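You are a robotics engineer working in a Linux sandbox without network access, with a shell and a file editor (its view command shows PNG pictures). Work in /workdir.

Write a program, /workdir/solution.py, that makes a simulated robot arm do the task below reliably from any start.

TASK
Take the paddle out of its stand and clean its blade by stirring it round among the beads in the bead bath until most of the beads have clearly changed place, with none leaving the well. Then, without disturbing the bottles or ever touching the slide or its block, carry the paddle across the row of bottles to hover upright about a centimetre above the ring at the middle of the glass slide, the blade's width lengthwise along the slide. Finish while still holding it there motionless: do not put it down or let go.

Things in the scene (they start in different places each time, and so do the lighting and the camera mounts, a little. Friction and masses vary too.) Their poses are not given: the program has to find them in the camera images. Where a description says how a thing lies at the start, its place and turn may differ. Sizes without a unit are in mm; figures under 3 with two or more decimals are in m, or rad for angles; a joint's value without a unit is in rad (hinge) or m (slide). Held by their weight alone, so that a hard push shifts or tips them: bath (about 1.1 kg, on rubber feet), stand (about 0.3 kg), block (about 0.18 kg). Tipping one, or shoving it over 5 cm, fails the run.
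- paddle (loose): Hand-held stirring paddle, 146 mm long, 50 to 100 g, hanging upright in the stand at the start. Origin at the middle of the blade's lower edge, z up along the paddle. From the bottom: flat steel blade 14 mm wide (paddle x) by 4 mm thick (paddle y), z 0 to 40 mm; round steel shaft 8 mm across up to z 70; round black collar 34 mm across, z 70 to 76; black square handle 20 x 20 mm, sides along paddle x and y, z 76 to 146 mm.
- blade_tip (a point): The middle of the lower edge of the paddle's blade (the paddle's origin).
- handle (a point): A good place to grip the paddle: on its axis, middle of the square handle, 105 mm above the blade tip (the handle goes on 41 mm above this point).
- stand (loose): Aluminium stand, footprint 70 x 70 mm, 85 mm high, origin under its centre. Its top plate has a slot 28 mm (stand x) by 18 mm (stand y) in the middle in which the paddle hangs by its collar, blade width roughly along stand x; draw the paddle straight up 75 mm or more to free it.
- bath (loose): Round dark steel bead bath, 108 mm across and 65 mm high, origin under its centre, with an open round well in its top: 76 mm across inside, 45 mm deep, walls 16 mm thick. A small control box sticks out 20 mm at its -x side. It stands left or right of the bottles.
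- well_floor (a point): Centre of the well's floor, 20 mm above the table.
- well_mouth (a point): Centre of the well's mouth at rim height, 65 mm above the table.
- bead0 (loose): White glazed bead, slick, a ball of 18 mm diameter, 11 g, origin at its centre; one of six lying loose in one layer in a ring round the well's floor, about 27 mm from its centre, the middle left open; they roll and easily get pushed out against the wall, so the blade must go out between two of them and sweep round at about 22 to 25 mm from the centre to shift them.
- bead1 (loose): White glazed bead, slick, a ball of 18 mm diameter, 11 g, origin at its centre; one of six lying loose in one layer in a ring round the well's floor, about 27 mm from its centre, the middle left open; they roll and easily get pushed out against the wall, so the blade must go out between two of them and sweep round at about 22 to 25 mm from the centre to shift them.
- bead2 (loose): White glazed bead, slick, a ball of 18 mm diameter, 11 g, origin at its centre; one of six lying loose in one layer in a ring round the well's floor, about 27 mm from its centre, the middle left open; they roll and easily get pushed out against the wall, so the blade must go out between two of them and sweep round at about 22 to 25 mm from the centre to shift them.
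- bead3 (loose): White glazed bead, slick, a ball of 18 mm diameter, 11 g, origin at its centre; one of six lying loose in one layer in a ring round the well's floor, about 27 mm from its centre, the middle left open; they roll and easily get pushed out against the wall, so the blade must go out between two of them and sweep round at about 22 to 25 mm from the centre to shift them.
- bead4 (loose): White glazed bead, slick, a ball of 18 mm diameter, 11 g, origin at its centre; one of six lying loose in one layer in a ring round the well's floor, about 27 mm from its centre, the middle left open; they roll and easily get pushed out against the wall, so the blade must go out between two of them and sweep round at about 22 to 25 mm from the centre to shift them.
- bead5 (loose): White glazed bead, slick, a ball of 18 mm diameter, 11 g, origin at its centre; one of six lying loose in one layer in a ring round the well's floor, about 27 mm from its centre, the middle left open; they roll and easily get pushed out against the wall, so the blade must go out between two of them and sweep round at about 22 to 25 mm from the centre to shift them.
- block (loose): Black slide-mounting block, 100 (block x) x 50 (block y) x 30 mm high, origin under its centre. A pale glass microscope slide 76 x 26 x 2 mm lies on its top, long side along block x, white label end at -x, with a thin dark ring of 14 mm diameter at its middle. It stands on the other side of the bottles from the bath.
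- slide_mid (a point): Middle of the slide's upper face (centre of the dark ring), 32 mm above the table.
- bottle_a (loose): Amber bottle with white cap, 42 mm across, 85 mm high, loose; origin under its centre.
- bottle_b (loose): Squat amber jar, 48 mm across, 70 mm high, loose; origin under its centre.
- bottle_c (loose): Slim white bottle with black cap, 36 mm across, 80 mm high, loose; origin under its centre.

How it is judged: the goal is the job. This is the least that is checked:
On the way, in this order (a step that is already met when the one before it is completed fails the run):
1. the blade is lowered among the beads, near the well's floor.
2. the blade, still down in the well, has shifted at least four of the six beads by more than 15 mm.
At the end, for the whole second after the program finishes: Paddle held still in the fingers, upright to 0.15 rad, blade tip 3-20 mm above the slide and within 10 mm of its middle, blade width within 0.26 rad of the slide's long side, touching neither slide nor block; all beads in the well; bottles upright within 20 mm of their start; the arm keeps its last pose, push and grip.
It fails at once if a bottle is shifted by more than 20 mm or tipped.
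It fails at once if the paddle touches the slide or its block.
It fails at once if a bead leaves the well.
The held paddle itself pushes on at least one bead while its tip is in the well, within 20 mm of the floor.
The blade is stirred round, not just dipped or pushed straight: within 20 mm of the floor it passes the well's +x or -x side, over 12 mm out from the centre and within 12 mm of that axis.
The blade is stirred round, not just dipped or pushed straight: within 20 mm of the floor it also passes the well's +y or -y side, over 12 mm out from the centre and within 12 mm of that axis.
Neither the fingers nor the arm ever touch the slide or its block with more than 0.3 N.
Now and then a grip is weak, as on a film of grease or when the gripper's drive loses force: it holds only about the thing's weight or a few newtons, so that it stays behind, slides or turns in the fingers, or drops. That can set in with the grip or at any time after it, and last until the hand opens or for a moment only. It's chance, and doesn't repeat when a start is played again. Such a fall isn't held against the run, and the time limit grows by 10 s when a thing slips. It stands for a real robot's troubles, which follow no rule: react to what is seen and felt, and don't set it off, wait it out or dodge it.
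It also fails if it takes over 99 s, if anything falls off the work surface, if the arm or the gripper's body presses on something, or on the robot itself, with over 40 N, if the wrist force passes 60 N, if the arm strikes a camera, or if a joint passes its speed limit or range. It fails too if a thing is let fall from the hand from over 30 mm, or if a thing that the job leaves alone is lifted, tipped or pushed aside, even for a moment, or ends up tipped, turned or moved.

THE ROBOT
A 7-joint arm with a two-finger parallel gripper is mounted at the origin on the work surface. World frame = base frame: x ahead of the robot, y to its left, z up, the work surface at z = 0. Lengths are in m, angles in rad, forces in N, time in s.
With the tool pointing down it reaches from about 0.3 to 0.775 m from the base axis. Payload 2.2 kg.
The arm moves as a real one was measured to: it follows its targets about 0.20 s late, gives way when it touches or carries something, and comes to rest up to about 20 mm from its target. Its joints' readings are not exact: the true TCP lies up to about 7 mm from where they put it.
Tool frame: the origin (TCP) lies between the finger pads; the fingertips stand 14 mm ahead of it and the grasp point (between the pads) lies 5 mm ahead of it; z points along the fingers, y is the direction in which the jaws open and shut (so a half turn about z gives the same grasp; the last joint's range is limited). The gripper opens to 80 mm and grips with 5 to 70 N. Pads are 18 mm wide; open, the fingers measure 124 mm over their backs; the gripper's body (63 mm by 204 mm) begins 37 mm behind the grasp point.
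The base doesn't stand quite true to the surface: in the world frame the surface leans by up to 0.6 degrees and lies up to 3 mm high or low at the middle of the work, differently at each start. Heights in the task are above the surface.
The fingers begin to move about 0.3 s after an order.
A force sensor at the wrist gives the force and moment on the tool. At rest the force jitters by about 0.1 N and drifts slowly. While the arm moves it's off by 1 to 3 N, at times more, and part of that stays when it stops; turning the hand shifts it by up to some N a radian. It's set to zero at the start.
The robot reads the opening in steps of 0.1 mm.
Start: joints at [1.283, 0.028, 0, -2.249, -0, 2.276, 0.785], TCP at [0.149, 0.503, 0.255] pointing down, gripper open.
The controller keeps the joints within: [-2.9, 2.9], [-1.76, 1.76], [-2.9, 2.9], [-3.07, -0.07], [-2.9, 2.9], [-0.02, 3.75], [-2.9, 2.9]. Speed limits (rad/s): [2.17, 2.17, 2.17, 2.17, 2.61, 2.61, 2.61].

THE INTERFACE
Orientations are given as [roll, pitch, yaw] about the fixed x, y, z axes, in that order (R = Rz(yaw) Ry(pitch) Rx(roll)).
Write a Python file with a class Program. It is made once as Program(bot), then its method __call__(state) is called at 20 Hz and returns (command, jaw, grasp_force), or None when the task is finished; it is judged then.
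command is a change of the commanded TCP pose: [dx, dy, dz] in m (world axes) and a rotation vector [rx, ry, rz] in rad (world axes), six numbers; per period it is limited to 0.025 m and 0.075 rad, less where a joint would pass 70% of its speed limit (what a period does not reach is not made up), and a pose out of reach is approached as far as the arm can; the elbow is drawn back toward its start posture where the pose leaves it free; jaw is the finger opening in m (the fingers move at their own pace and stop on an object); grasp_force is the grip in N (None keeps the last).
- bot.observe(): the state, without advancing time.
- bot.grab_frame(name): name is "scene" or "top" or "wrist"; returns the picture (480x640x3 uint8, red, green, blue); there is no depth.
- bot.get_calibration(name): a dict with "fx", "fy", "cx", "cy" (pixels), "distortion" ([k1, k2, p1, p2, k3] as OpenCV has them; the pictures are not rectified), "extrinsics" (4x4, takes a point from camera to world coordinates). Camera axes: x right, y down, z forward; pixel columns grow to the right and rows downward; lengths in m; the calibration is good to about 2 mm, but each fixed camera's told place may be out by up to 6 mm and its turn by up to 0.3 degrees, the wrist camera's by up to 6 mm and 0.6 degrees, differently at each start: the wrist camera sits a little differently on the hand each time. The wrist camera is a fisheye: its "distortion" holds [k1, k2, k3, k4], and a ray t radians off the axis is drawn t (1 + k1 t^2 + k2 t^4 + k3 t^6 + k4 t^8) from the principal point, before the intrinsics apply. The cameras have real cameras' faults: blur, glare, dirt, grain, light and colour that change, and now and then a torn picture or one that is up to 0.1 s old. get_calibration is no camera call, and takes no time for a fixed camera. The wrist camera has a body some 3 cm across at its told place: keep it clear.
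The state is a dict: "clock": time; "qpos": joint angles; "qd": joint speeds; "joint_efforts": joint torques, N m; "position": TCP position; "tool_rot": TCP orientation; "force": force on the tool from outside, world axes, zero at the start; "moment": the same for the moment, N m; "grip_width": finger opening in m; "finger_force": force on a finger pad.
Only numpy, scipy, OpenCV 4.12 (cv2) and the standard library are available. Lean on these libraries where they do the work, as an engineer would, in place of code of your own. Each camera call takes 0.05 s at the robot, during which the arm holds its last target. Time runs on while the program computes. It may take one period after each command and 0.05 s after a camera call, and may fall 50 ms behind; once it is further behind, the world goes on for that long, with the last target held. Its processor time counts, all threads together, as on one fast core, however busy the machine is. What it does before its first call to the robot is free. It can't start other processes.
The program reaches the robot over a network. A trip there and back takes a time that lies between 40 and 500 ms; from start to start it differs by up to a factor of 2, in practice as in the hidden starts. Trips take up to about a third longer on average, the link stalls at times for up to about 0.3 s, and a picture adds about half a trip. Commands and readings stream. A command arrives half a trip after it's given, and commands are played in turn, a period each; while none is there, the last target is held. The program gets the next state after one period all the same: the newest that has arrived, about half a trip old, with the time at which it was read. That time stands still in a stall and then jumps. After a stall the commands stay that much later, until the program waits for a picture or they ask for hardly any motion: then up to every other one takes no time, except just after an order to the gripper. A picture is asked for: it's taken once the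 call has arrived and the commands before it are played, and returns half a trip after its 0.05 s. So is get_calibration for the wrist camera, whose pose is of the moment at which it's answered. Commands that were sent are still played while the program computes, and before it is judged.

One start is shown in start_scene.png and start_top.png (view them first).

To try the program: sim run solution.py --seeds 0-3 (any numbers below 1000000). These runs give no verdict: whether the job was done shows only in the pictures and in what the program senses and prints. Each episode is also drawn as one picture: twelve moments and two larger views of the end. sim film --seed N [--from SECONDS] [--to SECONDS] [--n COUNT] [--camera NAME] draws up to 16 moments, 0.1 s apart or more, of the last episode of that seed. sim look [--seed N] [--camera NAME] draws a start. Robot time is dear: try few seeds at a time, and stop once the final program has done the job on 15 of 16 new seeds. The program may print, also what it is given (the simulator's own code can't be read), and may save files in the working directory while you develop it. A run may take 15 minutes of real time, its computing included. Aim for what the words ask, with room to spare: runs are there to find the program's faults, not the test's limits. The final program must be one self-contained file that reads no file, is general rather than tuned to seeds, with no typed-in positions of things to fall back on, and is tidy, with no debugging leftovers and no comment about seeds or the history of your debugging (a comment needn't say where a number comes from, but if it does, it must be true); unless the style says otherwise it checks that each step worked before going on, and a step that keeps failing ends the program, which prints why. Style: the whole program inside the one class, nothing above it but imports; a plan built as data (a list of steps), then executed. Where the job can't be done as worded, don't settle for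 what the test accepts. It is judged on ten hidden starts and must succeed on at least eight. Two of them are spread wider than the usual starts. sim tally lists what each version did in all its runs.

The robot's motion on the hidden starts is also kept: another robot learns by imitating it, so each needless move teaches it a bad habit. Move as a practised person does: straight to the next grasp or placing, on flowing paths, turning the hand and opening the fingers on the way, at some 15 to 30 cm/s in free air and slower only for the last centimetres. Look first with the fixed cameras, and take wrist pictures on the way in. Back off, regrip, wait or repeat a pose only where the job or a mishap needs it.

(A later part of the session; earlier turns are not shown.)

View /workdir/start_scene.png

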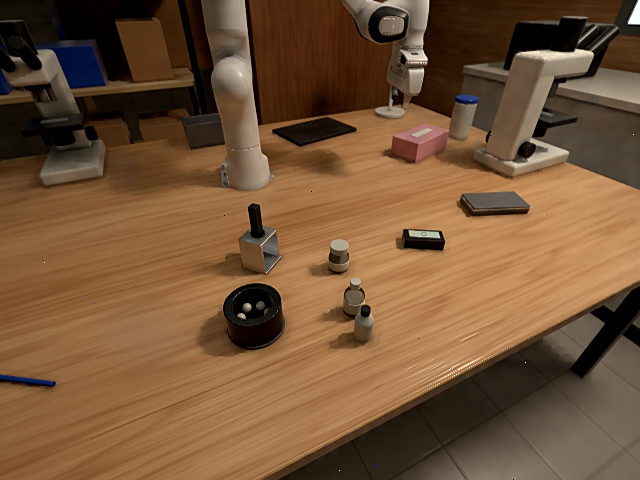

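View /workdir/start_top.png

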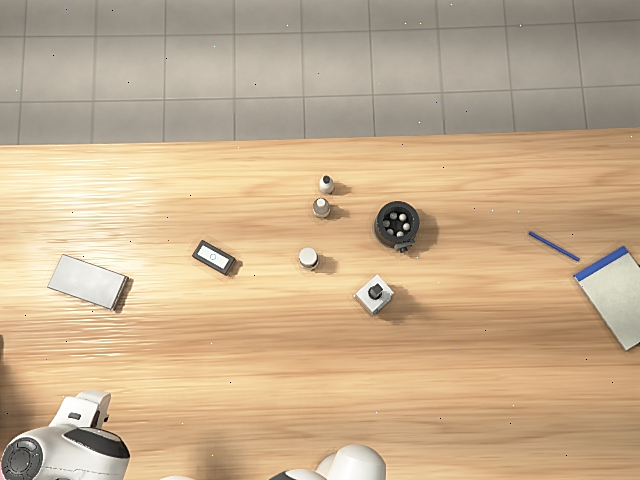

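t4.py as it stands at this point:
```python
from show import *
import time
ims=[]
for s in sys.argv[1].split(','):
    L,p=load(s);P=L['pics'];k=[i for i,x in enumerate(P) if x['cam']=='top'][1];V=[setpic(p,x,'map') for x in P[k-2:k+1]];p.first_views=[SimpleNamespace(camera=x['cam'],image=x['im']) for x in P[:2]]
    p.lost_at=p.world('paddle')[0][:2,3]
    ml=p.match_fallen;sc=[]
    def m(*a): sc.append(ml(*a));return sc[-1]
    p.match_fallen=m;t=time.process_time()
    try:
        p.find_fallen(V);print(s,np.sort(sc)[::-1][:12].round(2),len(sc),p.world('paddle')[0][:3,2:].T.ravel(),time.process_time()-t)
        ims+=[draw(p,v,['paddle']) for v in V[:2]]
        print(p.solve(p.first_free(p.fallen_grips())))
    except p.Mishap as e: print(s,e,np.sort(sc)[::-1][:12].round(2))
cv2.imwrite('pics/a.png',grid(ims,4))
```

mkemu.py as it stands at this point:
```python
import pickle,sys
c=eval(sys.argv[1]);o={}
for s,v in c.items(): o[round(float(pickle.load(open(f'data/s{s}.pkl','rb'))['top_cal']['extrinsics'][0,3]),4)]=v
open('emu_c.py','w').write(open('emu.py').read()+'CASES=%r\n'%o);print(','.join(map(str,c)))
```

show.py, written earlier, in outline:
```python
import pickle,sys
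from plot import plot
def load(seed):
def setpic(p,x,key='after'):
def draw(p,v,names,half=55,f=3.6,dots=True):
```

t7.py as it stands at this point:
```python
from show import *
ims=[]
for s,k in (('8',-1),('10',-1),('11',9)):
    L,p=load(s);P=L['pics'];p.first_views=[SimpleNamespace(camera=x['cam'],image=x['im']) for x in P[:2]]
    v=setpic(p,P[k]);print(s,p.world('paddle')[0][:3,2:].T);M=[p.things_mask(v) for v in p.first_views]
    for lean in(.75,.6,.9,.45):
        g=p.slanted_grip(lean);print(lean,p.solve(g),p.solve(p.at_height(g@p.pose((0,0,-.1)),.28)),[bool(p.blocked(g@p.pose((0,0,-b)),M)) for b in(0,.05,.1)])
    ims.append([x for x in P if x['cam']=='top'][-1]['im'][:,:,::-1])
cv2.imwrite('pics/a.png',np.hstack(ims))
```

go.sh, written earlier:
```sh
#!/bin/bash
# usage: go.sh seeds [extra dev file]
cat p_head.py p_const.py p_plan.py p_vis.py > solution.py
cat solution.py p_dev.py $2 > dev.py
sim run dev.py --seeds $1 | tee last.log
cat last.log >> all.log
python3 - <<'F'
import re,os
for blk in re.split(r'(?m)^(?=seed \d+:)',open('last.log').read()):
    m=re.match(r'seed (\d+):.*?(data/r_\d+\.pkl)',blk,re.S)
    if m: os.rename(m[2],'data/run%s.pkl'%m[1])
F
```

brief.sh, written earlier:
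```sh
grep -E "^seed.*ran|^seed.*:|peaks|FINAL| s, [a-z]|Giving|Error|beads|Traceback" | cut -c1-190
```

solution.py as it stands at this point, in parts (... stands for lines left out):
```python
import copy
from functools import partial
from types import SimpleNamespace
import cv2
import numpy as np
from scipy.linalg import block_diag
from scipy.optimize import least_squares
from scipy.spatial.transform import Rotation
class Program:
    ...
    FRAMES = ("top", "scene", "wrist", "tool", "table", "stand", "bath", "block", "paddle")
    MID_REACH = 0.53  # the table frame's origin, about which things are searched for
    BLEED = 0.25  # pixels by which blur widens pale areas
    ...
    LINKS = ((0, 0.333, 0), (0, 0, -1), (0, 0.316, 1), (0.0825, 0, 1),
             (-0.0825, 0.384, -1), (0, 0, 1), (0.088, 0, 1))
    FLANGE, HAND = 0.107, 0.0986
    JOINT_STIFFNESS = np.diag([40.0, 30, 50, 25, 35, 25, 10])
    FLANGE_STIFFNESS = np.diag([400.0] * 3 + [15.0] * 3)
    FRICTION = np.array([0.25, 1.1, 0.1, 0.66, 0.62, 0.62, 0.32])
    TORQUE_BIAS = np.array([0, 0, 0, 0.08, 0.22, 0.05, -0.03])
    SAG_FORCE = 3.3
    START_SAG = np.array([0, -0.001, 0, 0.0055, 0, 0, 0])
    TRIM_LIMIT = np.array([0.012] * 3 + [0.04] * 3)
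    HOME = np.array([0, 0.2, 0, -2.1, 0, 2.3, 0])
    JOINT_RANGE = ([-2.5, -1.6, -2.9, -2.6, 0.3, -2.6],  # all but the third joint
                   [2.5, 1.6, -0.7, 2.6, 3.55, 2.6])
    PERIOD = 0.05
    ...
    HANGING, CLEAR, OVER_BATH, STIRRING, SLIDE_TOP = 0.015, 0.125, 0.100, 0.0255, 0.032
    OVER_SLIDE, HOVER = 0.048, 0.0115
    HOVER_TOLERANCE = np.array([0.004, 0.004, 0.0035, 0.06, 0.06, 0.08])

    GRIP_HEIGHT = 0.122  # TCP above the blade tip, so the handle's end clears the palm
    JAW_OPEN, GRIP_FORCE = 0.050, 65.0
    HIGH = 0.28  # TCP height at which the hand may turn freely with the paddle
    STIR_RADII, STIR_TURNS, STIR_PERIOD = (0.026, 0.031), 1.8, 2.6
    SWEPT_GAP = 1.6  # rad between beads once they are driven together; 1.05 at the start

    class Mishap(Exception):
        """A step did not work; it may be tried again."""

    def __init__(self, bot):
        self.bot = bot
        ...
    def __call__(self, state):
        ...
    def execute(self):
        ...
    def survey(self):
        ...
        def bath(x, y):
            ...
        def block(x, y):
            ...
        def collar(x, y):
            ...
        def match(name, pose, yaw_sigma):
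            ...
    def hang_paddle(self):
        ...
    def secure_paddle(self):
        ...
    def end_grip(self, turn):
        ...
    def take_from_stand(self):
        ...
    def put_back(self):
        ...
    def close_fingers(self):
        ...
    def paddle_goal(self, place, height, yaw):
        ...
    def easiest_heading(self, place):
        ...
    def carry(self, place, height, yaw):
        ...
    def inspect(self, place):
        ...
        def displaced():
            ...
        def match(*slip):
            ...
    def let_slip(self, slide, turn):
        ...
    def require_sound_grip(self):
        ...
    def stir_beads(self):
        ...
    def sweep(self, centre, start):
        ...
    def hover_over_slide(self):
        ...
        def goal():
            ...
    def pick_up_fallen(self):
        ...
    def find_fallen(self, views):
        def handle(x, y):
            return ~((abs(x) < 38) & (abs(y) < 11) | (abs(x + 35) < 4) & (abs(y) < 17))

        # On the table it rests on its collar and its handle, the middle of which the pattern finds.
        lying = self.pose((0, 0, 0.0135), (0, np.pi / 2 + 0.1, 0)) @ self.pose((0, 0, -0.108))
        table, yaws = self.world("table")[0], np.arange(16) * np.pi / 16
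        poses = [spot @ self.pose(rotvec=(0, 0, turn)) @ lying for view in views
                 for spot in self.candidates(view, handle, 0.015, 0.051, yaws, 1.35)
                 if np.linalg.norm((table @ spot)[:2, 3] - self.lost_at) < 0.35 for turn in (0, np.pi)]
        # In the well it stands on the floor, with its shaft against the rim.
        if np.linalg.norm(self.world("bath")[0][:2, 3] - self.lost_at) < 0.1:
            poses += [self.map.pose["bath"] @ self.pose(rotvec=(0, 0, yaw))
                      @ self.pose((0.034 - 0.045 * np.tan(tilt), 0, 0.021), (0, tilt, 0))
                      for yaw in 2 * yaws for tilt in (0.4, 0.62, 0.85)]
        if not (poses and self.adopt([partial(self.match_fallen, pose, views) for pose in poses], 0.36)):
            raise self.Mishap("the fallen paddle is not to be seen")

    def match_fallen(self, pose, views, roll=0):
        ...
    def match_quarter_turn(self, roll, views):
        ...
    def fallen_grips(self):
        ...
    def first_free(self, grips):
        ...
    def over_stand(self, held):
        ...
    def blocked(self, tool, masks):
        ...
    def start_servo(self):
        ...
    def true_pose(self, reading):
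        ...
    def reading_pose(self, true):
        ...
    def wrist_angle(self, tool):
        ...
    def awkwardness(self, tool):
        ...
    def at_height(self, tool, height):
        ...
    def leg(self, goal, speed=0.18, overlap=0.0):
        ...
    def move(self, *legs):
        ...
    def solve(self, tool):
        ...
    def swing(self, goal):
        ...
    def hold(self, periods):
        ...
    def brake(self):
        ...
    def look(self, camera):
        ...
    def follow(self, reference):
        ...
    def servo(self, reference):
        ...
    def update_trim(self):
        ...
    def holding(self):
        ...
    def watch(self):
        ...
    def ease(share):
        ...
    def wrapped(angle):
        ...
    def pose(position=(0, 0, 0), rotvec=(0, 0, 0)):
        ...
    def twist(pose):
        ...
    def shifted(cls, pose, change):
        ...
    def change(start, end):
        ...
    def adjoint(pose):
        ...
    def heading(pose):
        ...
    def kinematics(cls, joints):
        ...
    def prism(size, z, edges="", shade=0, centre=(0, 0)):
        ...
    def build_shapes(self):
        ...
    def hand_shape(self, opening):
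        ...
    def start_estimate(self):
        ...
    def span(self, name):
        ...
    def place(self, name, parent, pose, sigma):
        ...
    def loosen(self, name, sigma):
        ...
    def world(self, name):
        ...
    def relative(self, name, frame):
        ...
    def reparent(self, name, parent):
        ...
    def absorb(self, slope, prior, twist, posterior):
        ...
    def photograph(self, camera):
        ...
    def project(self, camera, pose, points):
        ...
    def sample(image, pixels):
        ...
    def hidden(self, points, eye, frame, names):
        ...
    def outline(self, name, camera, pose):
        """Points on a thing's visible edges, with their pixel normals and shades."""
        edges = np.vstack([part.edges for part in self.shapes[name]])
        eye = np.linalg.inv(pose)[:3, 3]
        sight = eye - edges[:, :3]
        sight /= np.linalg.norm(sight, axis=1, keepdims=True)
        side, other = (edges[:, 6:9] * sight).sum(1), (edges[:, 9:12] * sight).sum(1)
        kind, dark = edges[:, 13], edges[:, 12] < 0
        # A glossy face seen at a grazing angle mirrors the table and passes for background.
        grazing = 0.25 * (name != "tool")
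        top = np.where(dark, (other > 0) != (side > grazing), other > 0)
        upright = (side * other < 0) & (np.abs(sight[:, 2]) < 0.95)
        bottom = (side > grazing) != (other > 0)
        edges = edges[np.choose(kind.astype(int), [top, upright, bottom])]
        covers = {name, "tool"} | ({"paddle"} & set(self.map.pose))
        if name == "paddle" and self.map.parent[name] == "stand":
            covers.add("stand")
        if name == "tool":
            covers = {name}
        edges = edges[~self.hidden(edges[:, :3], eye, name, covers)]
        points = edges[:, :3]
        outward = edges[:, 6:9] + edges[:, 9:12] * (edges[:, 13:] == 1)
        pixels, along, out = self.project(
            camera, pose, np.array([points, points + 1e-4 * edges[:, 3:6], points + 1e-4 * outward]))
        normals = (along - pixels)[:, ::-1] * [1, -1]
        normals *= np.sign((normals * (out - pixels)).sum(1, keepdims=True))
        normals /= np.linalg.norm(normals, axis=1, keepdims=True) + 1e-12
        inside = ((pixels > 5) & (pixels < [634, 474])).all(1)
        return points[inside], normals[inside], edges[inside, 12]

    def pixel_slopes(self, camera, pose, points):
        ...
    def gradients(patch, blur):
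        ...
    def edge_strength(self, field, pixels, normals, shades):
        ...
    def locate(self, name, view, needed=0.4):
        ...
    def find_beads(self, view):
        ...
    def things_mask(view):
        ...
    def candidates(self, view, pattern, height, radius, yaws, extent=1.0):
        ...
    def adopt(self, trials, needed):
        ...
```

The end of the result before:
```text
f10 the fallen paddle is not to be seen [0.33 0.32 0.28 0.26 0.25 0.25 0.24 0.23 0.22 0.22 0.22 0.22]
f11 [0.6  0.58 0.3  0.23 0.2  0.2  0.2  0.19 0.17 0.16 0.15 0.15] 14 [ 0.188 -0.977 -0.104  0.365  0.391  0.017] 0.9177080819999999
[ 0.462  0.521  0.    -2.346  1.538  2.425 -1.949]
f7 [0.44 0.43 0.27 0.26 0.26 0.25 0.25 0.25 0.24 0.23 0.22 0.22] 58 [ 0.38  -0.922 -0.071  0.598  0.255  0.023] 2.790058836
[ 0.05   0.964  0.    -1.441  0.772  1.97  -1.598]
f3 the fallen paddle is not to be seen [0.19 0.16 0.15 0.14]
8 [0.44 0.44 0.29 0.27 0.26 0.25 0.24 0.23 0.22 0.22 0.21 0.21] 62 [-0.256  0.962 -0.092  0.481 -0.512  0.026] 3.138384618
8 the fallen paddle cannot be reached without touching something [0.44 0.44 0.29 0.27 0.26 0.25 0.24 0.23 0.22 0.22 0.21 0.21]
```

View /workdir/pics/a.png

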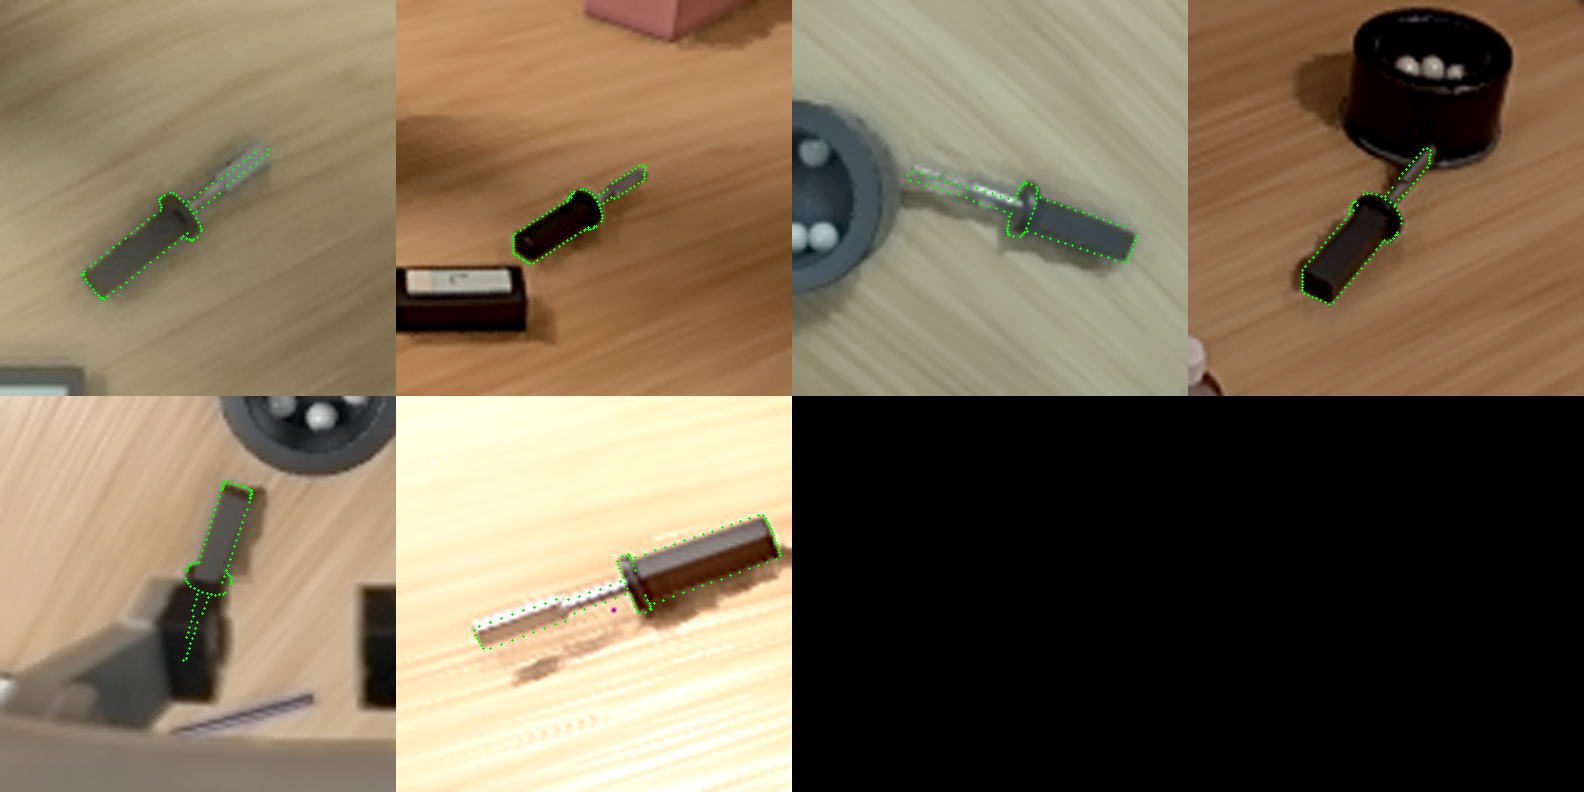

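```bash
cd /workdir; sed -i 's/for pose in poses\], 0.36)):/for pose in poses], 0.3)):/' p_plan.py; cat p_head.py p_const.py p_plan.py p_vis.py > solution.py; export OMP_NUM_THREADS=1 OPENBLAS_NUM_THREADS=1; python3 t4.py f10
```

View /workdir/pics/a.png

```text
f10 [0.33 0.32 0.28 0.26 0.25 0.25 0.24 0.23 0.22 0.22 0.22 0.22] 62 [-0.583 -0.432  0.688  0.591 -0.194  0.012] 3.2647094589999996
[-0.578  0.469  0.    -2.155  1.394  2.379 -1.748]
```

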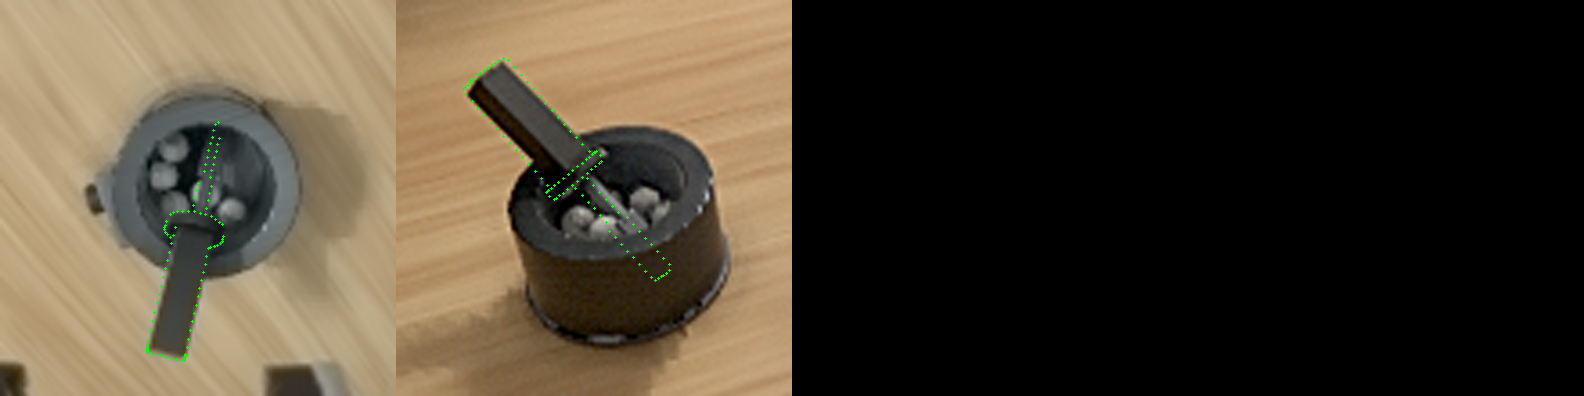

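```bash
cd /workdir; python3 - <<'E'
s=open('p_plan.py').read()
def sub(a,b,new):
    global s
    i=s.index(a);j=s.index(b,i);s=s[:i]+new+s[j:]
def rep(a,b):
    global s
    assert a in s,a
    s=s.replace(a,b)
sub('        poses = [spot @ self.pose(rotvec=(0, 0, turn)) @ lying','            raise self.Mishap("the fallen paddle is not to be seen")','''        trials = [partial(self.match_fallen, spot @ self.pose(rotvec=(0, 0, turn)) @ lying, views)
                  for view in views for spot in self.candidates(view, handle, 0.015, 0.051, yaws, 1.35)
                  if np.linalg.norm((table @ spot)[:2, 3] - self.lost_at) < 0.35 for turn in (0, np.pi)]
        # In the well it stands on the floor, with its shaft or its collar against the rim.
        if np.linalg.norm(self.world("bath")[0][:2, 3] - self.lost_at) < 0.1:
            leans = [self.pose((out, 0, 0.021), (0, tilt, 0))
                     for out, tilt in ((0.012, 0.45), (-0.008, 0.7), (-0.03, 0.85))]
            trials += [partial(self.match_fallen, self.map.pose["bath"] @ self.pose(rotvec=(0, 0, yaw)) @ lean,
                               views[:2]) for yaw in 2 * yaws for lean in leans]
        if not (trials and self.adopt(trials, 0.33)):
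''')
open('p_plan.py','w').write(s)
s=open('p_vis.py').read()
sub('        covers = {name, "tool"}','        edges = edges[~self.hidden','''        covers = {name, "tool"}
        if name == "paddle" and self.map.parent[name] != "tool":
            covers.add("stand" if self.map.parent[name] == "stand" else "bath")
        elif name != "tool" and "paddle" in self.map.pose:
            covers.add("paddle")
''')
open('p_vis.py','w').write(s)
E
cat p_head.py p_const.py p_plan.py p_vis.py > solution.py; export OMP_NUM_THREADS=1 OPENBLAS_NUM_THREADS=1; python3 t4.py f10,f7
./go.sh $(python3 mkemu.py "{10:('block',8,14,.022),5:('block',4,16,.022),6:('block',6,16,.022)}") emu_c.py | bash brief.sh
```

```text
f10 [0.5  0.49 0.36 0.33 0.27 0.27 0.25 0.25 0.23 0.23 0.21 0.21] 62 [-0.646 -0.464  0.606  0.601 -0.189  0.023] 2.670155706
[-0.607  0.487  0.    -2.15   1.491  2.29  -1.78 ]
f7 [0.46 0.44 0.27 0.26 0.26 0.25 0.25 0.25 0.25 0.24 0.24 0.24] 58 [ 0.384 -0.921 -0.07   0.597  0.256  0.022] 2.5348779519999995
[ 0.052  0.966  0.    -1.44   0.771  1.97  -1.6  ]
seed 10: ran (55.83 s, 4.68 s of it while the program computed)
  peaks (forces smoothed over 0.04 s; joint_speed as a share of its limit): {'wrist_N': 3.67, 'joint_speed': 0.57}
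       beads [ 11.  66. 126. 191. 311.] gap 1.13
       beads [ 42. 142. 192. 322.] gap 1.75
    17.9 s, hover over the slide: the grip has lost its force
    18.8 s, hover over the slide: the handle has left the fingers
    21.2 s, hover over the slide: the fallen paddle is not to be seen
    Holding the blade 13.0 mm above the slide, 0.3 mm from the ring's centre.
    FINAL [ 0.13 -0.12 45.03 -0.   -0.    3.13] t 53.7583
seed 5: ran (36.52 s, 7.09 s of it while the program computed)
  peaks (forces smoothed over 0.04 s; joint_speed as a share of its limit): {'wrist_N': 1.85, 'joint_speed': 0.42}
       beads [  4.  74. 134. 189. 234. 304.] gap 1.22
       beads [157. 192. 352.] gap 2.88
    19.0 s, hover over the slide: the grip has lost its force
    19.9 s, hover over the slide: the handle has left the fingers
    22.8 s, hover over the slide: the fallen paddle cannot be reached without touching something
    26.2 s, hover over the slide: the fallen paddle cannot be reached without touching something
    29.5 s, hover over the slide: the fallen paddle cannot be reached without touching something
    33.0 s, hover over the slide: the fallen paddle cannot be reached without touching something
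    Giving up: could not hover over the slide, as the fallen paddle cannot be reached without touching something.
    FINAL [463.73 334.13  26.01   1.07   1.44  -0.91] t 34.9917
seed 6: ran (35.03 s, 8.36 s of it while the program computed)
  peaks (forces smoothed over 0.04 s; joint_speed as a share of its limit): {'wrist_N': 2.17, 'joint_speed': 0.41}
       beads [ 20. 140. 200. 245. 310.] gap 2.09
       beads [145. 195. 330. 360.] gap 2.53
    18.2 s, hover over the slide: the grip has lost its force
    19.1 s, hover over the slide: the handle has left the fingers
    21.5 s, hover over the slide: the fallen paddle cannot be reached without touching something
    24.9 s, hover over the slide: the fallen paddle cannot be reached without touching something
    28.2 s, hover over the slide: the fallen paddle cannot be reached without touching something
    31.3 s, hover over the slide: the fallen paddle cannot be reached without touching something
    Giving up: could not hover over the slide, as the fallen paddle cannot be reached without touching something.
    FINAL [-658.77  -95.67   23.31    1.65    1.     -1.55] t 33.6
seed 5 drawn, picture: /workdir/pics/film_49_5.png
seed 6 drawn, picture: /workdir/pics/film_49_6.png
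seed 10 drawn, picture: /workdir/pics/film_49_10.png
```

```bash
cd /workdir; cat > t7.py <<'E'
from show import *
ims=[]
for s in ('5','6'):
    L,p=load(s);P=L['pics'];p.first_views=[SimpleNamespace(camera=x['cam'],image=x['im']) for x in P[:2]]
    v=setpic(p,P[-1]);print(s,p.world('paddle')[0][:3,2:].T);M=[p.things_mask(v) for v in p.first_views]
    for g in p.fallen_grips():
        print(g[:3,3],p.solve(g),p.solve(p.at_height(g@p.pose((0,0,-.08)),.28)),[bool(p.blocked(g@p.pose((0,0,-b)),M)) for b in(0,.04,.08)])
    ims.append(P[-3]['im'][:,:,::-1])
cv2.imwrite('pics/a.png',np.hstack(ims))
E
python3 t7.py;  awk '/^seed 10: ran/,/^seed 5: ran/' last.log | cut -c1-150 | sed -n 14,45p
```

View /workdir/pics/a.png

View /workdir/pics/film_49_10.png

```text
5 [[ 0.945 -0.299 -0.136]
 [ 0.577  0.283  0.026]]
[0.694 0.246 0.017] None None [False, False, False]
[0.694 0.246 0.017] None None [False, False, False]
[0.694 0.246 0.017] None None [False, False, False]
[0.694 0.246 0.017] None None [False, False, False]
6 [[ 0.721 -0.687 -0.097]
 [ 0.455 -0.325  0.024]]
[ 0.544 -0.41   0.02 ] None None [False, False, False]
[ 0.544 -0.41   0.02 ] None None [False, False, False]
[ 0.544 -0.41   0.02 ] None None [False, False, False]
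[ 0.544 -0.41   0.02 ] [-0.659  1.167  0.    -0.974  0.045  1.693 -2.269] None [False, False, False]
      17.1 5 wrist bath q=0.41 [-0.1 -0.4 -0.6 -0.4 -0.7 -0. ] 
       beads [ 42. 142. 192. 322.] gap 1.75
    17.9 s, hover over the slide: the grip has lost its force
    18.8 s, hover over the slide: the handle has left the fingers
       adopt [0.19 0.31 0.27 0.17 0.23 0.22 0.19 0.19 0.2  0.17 0.16 0.19 0.21 0.17 0.23 0.18 0.2  0.21 0.17 0.15 0.19 0.13 0.1  0.07 0.11 0.03 0.1  0
     0.1  0.19 0.17 0.08 0.17 0.1  0.1  0.13 0.15 0.1  0.1  0.07 0.09 0.12 0.1  0.13 0.12 0.13 0.18 0.17 0.14] False [0. 0. 0. 0. 0. 0.]
    21.2 s, hover over the slide: the fallen paddle is not to be seen
       adopt [0.21 0.34 0.24 0.16 0.21 0.16 0.18 0.22 0.22 0.19 0.15 0.16 0.21 0.19 0.2  0.18 0.24 0.21 0.16 0.16 0.19 0.14 0.12 0.13 0.14 0.03 0.09 0
     0.1  0.18 0.16 0.27 0.16 0.09 0.1  0.06 0.1  0.06 0.04 0.08 0.09 0.12 0.2  0.14 0.12 0.09 0.18 0.18 0.2 ] True [ -41.2  249.6 -102.5 1562.1  592.
       adopt [0.35 0.29 0.32 0.29] True [  8.1   0.8   1.5  19.9 -49.6 -95.8]
       adopt [0.41 0.45] True [    0.      0.      0.  -1380.1    -0.   -750.1]
      39.3 15 wrist stand q=0.51 [ 0.1  5.2  2.9 -8.3 -6.9  4.2] 
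      39.6 16 scene stand q=0.57 [ 0.  -0.1 -0.1 -0.9  0.2 -1.6] 
       adopt [0.2  0.44] True [ 22.7   2.3 -64.9 -12.6 503.5  22.1]
       adopt [0.2  0.5  0.18 0.71 0.17 0.71 0.56 0.2  0.71 0.15 0.71] True [ 21.5   2.1 -64.5 -11.9 516.7  28.4]
      47.5 17 wrist tool q=0.50 [ 0.3  0.  -0.2 -1.2 -0.2  1.2] [ 70.5   9.8 -80.8]
      47.5 17 wrist stand q=0.64 [ 0.6 -0.9  0.2  0.2  1.   0.1] 
      47.5 17 wrist paddle q=0.61 [ 1.2  0.6  0.  -3.1 -2.1 14.7] [  3.7   0.8 184. ]
      52.1 18 wrist block q=0.57 [-0.3  0.2 -0.1 -0.   0.3 -5.4] 
      52.4 19 scene block q=0.60 [ 0.  -0.1  0.2 -0.4 -0.1 -0.6] 
       adopt [0.61 0.55] True [-0.9 -0.1 -0.4 -2.2 -4.8  7.1]
      54.0 20 wrist block q=0.54 [-0.7 -0.2 -0.3  0.3  0.  -2.2] 
      54.3 21 scene block q=0.61 [-0.  -0.1  0.1 -0.3 -0.1 -0.2] 
       adopt [0.68 0.6 ] True [-0.2 -0.  -0.   0.4 -1.  -1.3]
    Holding the blade 13.0 mm above the slide, 0.3 mm from the ring's centre.
    data/r_1799221389871698.pkl
    FINAL [ 0.13 -0.12 45.03 -0.   -0.    3.13] t 53.7583
seed 5: ran (36.52 s, 7.09 s of it while the program computed)
```

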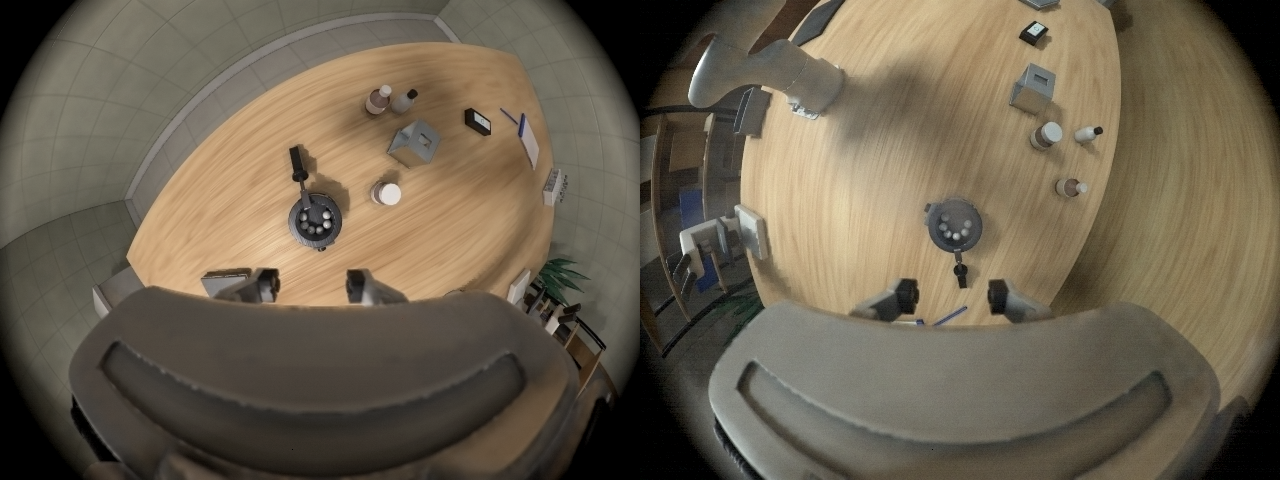

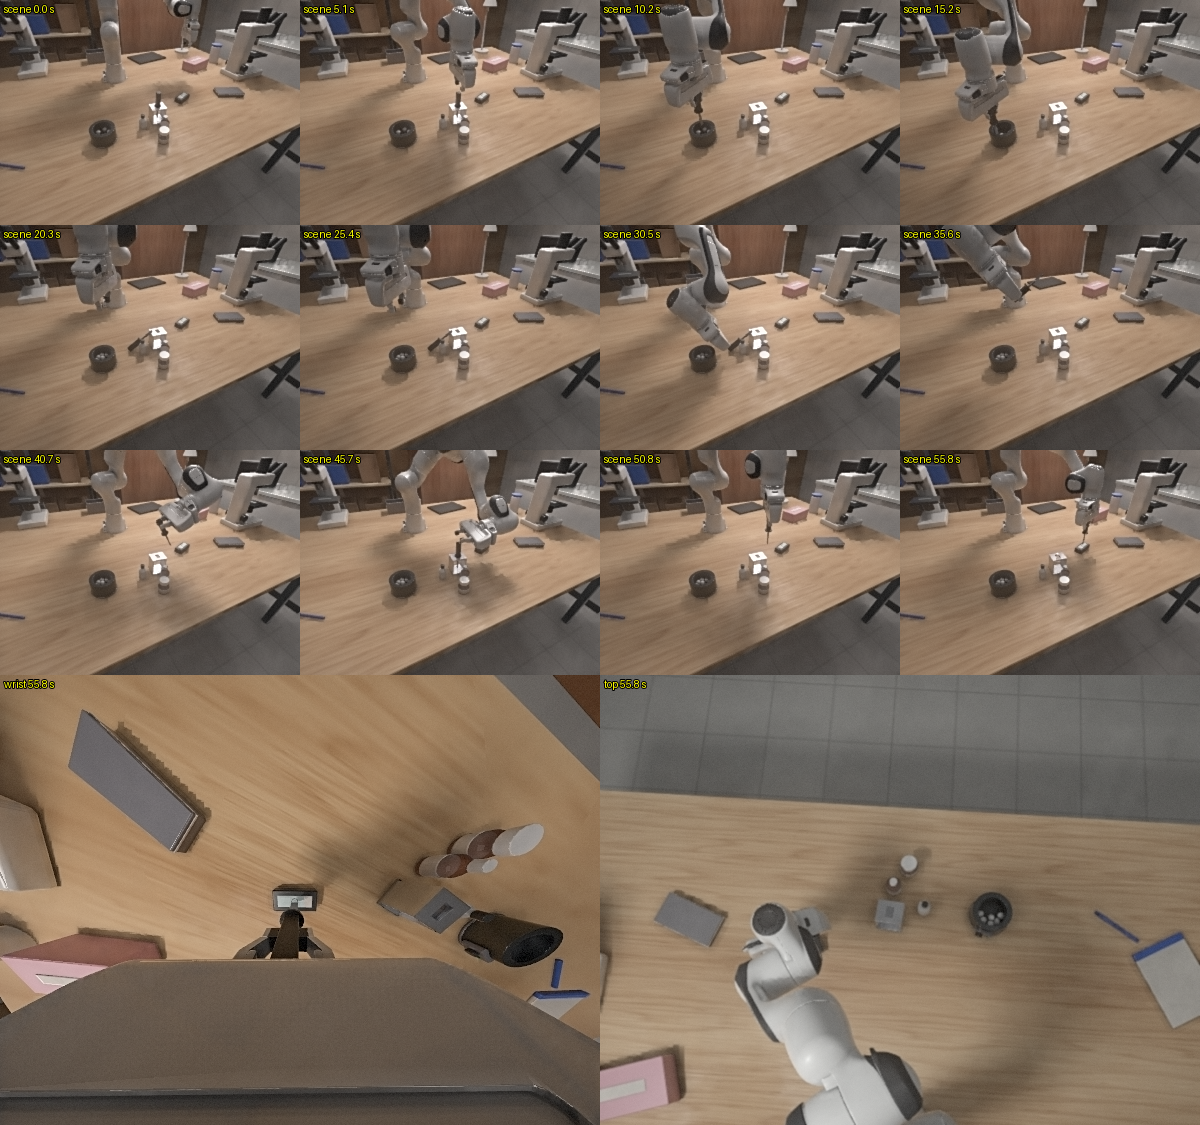

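```bash
cd /workdir; sed -i 's/SWEPT_GAP = 1.6/SWEPT_GAP = 1.5/' p_const.py; cat p_head.py p_const.py p_plan.py p_vis.py > solution.py; wc -l solution.py; awk 'length>112{print FILENAME": "FNR}' solution.py; sed -n 68,300p solution.py
```

```text
1017 solution.py
        self.script = self.execute()

    def __call__(self, state):
        self.state = state
        return next(self.script, None)

    # ------------------------------------------------------------------ the plan

    def execute(self):
        self.start_estimate()
        self.start_servo()
        for name, actions, tries in self.plan:
            for _ in range(tries):
                try:
                    for action in actions:
                        yield from action()
                    break
                except self.Mishap as mishap:
                    reason = mishap
                    print(f"{self.state['clock']:.1f} s, {name}: {reason}")
                    yield from self.brake()
            else:
                print(f"Giving up: could not {name}, as {reason}.")
                return

    def survey(self):
        views = [self.photograph("top"), self.photograph("scene")]

        def bath(x, y):
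            radius = np.hypot(x, y)
            return np.select([radius < 16, radius < 34, radius < 55], [0, 0.45, 0.1], 1)

        def block(x, y):
            return np.select([(abs(x) < 38) & (abs(y) < 13), (abs(x) < 50) & (abs(y) < 25)],
                             [1.1, 0], 0.85)

        def collar(x, y):
            return np.hypot(x, y) > 17

        def match(name, pose, yaw_sigma):
            self.place(name, "table", pose, [0.007, 0.007, 0, 0, 0, yaw_sigma])
            names = [name]
            if name == "stand":
                self.hang_paddle()
                names = ["paddle", "stand"]
            return np.mean([self.locate(each, view, 0.3) for each in names for view in views])

        searches = (("block", block, 0.03, 0.057, np.arange(16) * np.pi / 16, [0], 0.1),
                    ("stand", collar, 0.1, 0.027, [0], np.arange(4) * np.pi / 4, 0.25),
                    ("bath", bath, 0.06, 0.066, [0], [0], 0))
        for name, pattern, height, radius, yaws, turns, yaw_sigma in searches:
            spots = ((spot, needed) for needed in (0.5, 0.36) for view in views
                     for spot in self.candidates(view, pattern, height, radius, yaws))
            for spot, needed in spots:
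                poses = [spot @ self.pose(rotvec=(0, 0, turn)) for turn in turns]
                if self.adopt([partial(match, name, pose, yaw_sigma) for pose in poses], needed):
                    break
            else:
                raise self.Mishap(f"the {name} is not to be seen")
        self.first_views = views
        yield from ()

    def hang_paddle(self):
        self.place("paddle", "stand", self.pose((0, 0, self.HANGING)),
                   [0.003, 0.002, 0.0003, 0.008, 0.008, 0.06])
        self.paddle = "hanging"

    def secure_paddle(self):
        """End with a sound grip on the paddle, whatever has become of it."""
        if self.paddle == "fallen":
            yield from self.pick_up_fallen()
        if self.paddle == "slipped":
            yield from self.put_back()
        if self.paddle == "hanging":
            yield from self.take_from_stand()

    def end_grip(self, turn):
        """The tool's pose in the paddle's frame when it holds the handle from its end."""
        return self.pose((0, 0, self.GRIP_HEIGHT), (0, 0, turn)) @ self.pose(rotvec=(np.pi, 0, 0))

    def take_from_stand(self):
        self.jaw = self.JAW_OPEN
        above = self.pose((0, 0, -0.062))
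        grips = self.end_grip(np.pi / 2), self.end_grip(-np.pi / 2)
        grip = min(grips, key=lambda grip: self.awkwardness(self.world("paddle")[0] @ grip))
        if self.state["grip_width"] < 0.03:
            yield from self.hold(10)
            height = (self.world("paddle")[0] @ grip @ above)[2, 3]
            yield from self.move(self.leg(self.at_height(self.true_pose(self.reference), height), 0.1))
        yield from self.move(self.leg(self.world("paddle")[0] @ grip @ above))
        view = yield from self.look("wrist")
        self.locate("tool", view)
        stand_seen = self.locate("stand", view, 0.35) >= 0.35
        if self.locate("paddle", view, 0.25) < 0.25:
            if stand_seen and self.locate("paddle", self.photograph("scene")) < 0.3:
                self.paddle, self.lost_at = "fallen", self.world("stand")[0][:2, 3]
            raise self.Mishap("the handle is not to be seen in the stand")
        goal = self.world("paddle")[0] @ grip
        yield from self.move(self.leg(goal @ above, 0.1, 0.6), self.leg(goal, 0.08))
        yield from self.close_fingers()
        self.paddle = "held"

    def put_back(self):
        """Hang the paddle in the stand again, to take it anew."""
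        yaw = self.easiest_heading("stand")
        self.joints = self.state["qpos"]
        tip = self.relative("paddle", "stand")[0][:3, 3]
        if np.hypot(*tip[:2]) > 0.01 or tip[2] > 0.07:
            yield from self.carry("stand", self.CLEAR, yaw)
            yield from self.inspect("stand")
            yield from self.move(self.leg(self.paddle_goal("stand", 0.1, yaw), 0.1))
        else:
            yield from self.move(self.leg(self.paddle_goal("stand", tip[2], yaw), 0.1))
        yield from self.move(self.leg(self.paddle_goal("stand", self.HANGING, yaw), 0.06))
        yield from self.hold(4)
        self.hang_paddle()

    def close_fingers(self):
        self.jaw = 0.0
        for _ in range(40):
            yield from self.hold(1)
            width, force = self.state["grip_width"], self.state["finger_force"]
            if width < 0.024 and force > self.GRIP_FORCE / 2:
                break
        if not 0.018 < width < 0.024 or force < self.GRIP_FORCE / 2:
            raise self.Mishap(f"the fingers closed to {1000 * width:.0f} mm with {force:.0f} N")
        self.joints = self.state["qpos"]
        self.place("tool", None, np.eye(4), [0.0006] * 3 + [0.0015] * 3)
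        self.reparent("paddle", "tool")
        held = self.map.pose["paddle"]
        # The flat pads centre the handle and square it to the jaws.
        across = max(held[:3, 0], held[:3, 1], key=lambda axis: abs(axis[1]))
        square = Rotation.align_vectors([[0, np.sign(across[1]), 0]], [across])[0].as_matrix()
        grip_point = held @ [0, 0, self.GRIP_HEIGHT, 1] * [1, 0, 1, 1]
        held[:3, :3] = square @ held[:3, :3]
        held[:3, 3] = grip_point[:3] - self.GRIP_HEIGHT * held[:3, 2]
        self.loosen("paddle", [0.001, 0.001, 0.0005, 0.008, 0.005, 0.01])

    def paddle_goal(self, place, height, yaw):
        """The tool pose that holds the paddle upright over a thing, at a heading in the world."""
        base = self.world(place)[0]
        paddle = base @ self.pose((0, 0, height), (0, 0, yaw - self.heading(base)))
        return paddle @ np.linalg.inv(self.map.pose["paddle"])

    def easiest_heading(self, place):
        """The handier of the two headings that put the blade's width along a thing's x axis."""
        yaws = self.heading(self.world(place)[0]) + np.array([0, np.pi])
        return min(yaws, key=lambda yaw: self.awkwardness(self.paddle_goal(place, 0.05, yaw)))

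    def carry(self, place, height, yaw):
        """Straight up, across above the bottles and down, in one flowing move."""
        tool = self.true_pose(self.reference)
        tip = (np.linalg.inv(self.world("table")[0]) @ tool @ self.map.pose["paddle"])[2, 3]
        rise = self.shifted(tool, np.array([0, 0, max(self.CLEAR - tip, 0), 0, 0, 0]))
        yield from self.move(self.leg(rise, 0.13, 0.35),
                             self.leg(self.paddle_goal(place, self.CLEAR, yaw), overlap=0.3),
                             self.leg(self.paddle_goal(place, height, yaw), 0.1))

    def inspect(self, place):
        """Find the thing below the paddle, and check how the paddle sits in the fingers."""
        wrist = yield from self.look("wrist")
        seen = self.locate(place, wrist, 0.3) >= 0.3
        scene = self.photograph("scene")
        self.locate(place, scene)
        before, held = self.map, self.map.pose["paddle"]

        def displaced():
            shift = (np.linalg.inv(held) @ self.map.pose["paddle"])[:3, 3]
            return np.hypot(*shift[:2]) > 0.006 or abs(shift[2]) > 0.0035

        def match(*slip):
            if slip:
                self.let_slip(*slip)
            score = 0.6 * self.locate("paddle", scene, 0.3) + 0.4 * self.locate("paddle", wrist, 0.25)
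            if not slip:
                return score
            # A fit that was free to slip counts only if it finds the paddle somewhere new.
            return score + 0.01 if displaced() else score - 0.05

        trials = [match] + [partial(match, slide, turn) for slide in (0.005, 0.022)
                            for turn in (0, -0.25, 0.25, -0.5, 0.5)]
        if not self.adopt(trials[:2], 0.42) or displaced():
            self.map = before
            if not self.adopt(trials, 0.25):
                raise self.Mishap("the paddle is not to be seen in the fingers")
        if displaced():
            self.paddle = "slipped"
        if not seen:
            raise self.Mishap(f"the {place} is not to be seen below the paddle")
        return wrist

    def let_slip(self, slide, turn):
        """Suppose that the paddle has slid down and turned between the pads."""
        held = self.pose(rotvec=(0, turn, 0)) @ self.map.pose["paddle"] @ self.pose((0, 0, -slide))
        self.map.pose["paddle"] = held
        pivot = self.adjoint(np.linalg.inv(held))[:, 4]
        self.loosen("paddle", [0.002, 0.002, 0.009, 0, 0, 0])
        self.map.cov[self.span("paddle"), self.span("paddle")] += 0.12 ** 2 * np.outer(pivot, pivot)

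    def require_sound_grip(self):
        self.watch()
        if self.paddle != "held":
            raise self.Mishap("the paddle has slipped in the fingers")

    def stir_beads(self):
        if self.stirred:
            return
        now = self.heading(self.true_pose(self.reference) @ self.map.pose["paddle"])
        to_turn = self.wrapped(self.easiest_heading("block") - now)
        yaw = now + 0.4 * to_turn
        yield from self.carry("bath", self.OVER_BATH, yaw)
        view = yield from self.inspect("bath")
        self.require_sound_grip()

        # The blade goes out edge first along the jaws' axis, which is turned to a gap.
        beads, _ = self.find_beads(view)
        out = self.heading(self.paddle_goal("bath", 0, yaw)) + np.pi / 2
        lead = 0.15 * np.sign(to_turn)
        turn = lead + np.angle(-np.exp(6j * (beads - out - lead)).sum()) / 6
        centre = self.paddle_goal("bath", self.STIRRING, yaw + turn)
        yield from self.move(self.leg(self.paddle_goal("bath", self.OVER_BATH, yaw + turn), 0.1, 0.8),
                             self.leg(centre, 0.08))
        yield from self.sweep(centre, out + turn)

        view = yield from self.look("wrist")
        self.locate("bath", view, 0.3)
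        taken = np.sort(np.concatenate(self.find_beads(view)))
        if len(taken) and np.diff(taken, append=taken[0] + 2 * np.pi).max() < self.SWEPT_GAP:
            raise self.Mishap("the beads have not been driven from their places")
        self.stirred = True

    def sweep(self, centre, start):
        """From the middle of the well out along the blade, round among the beads and back in.
```

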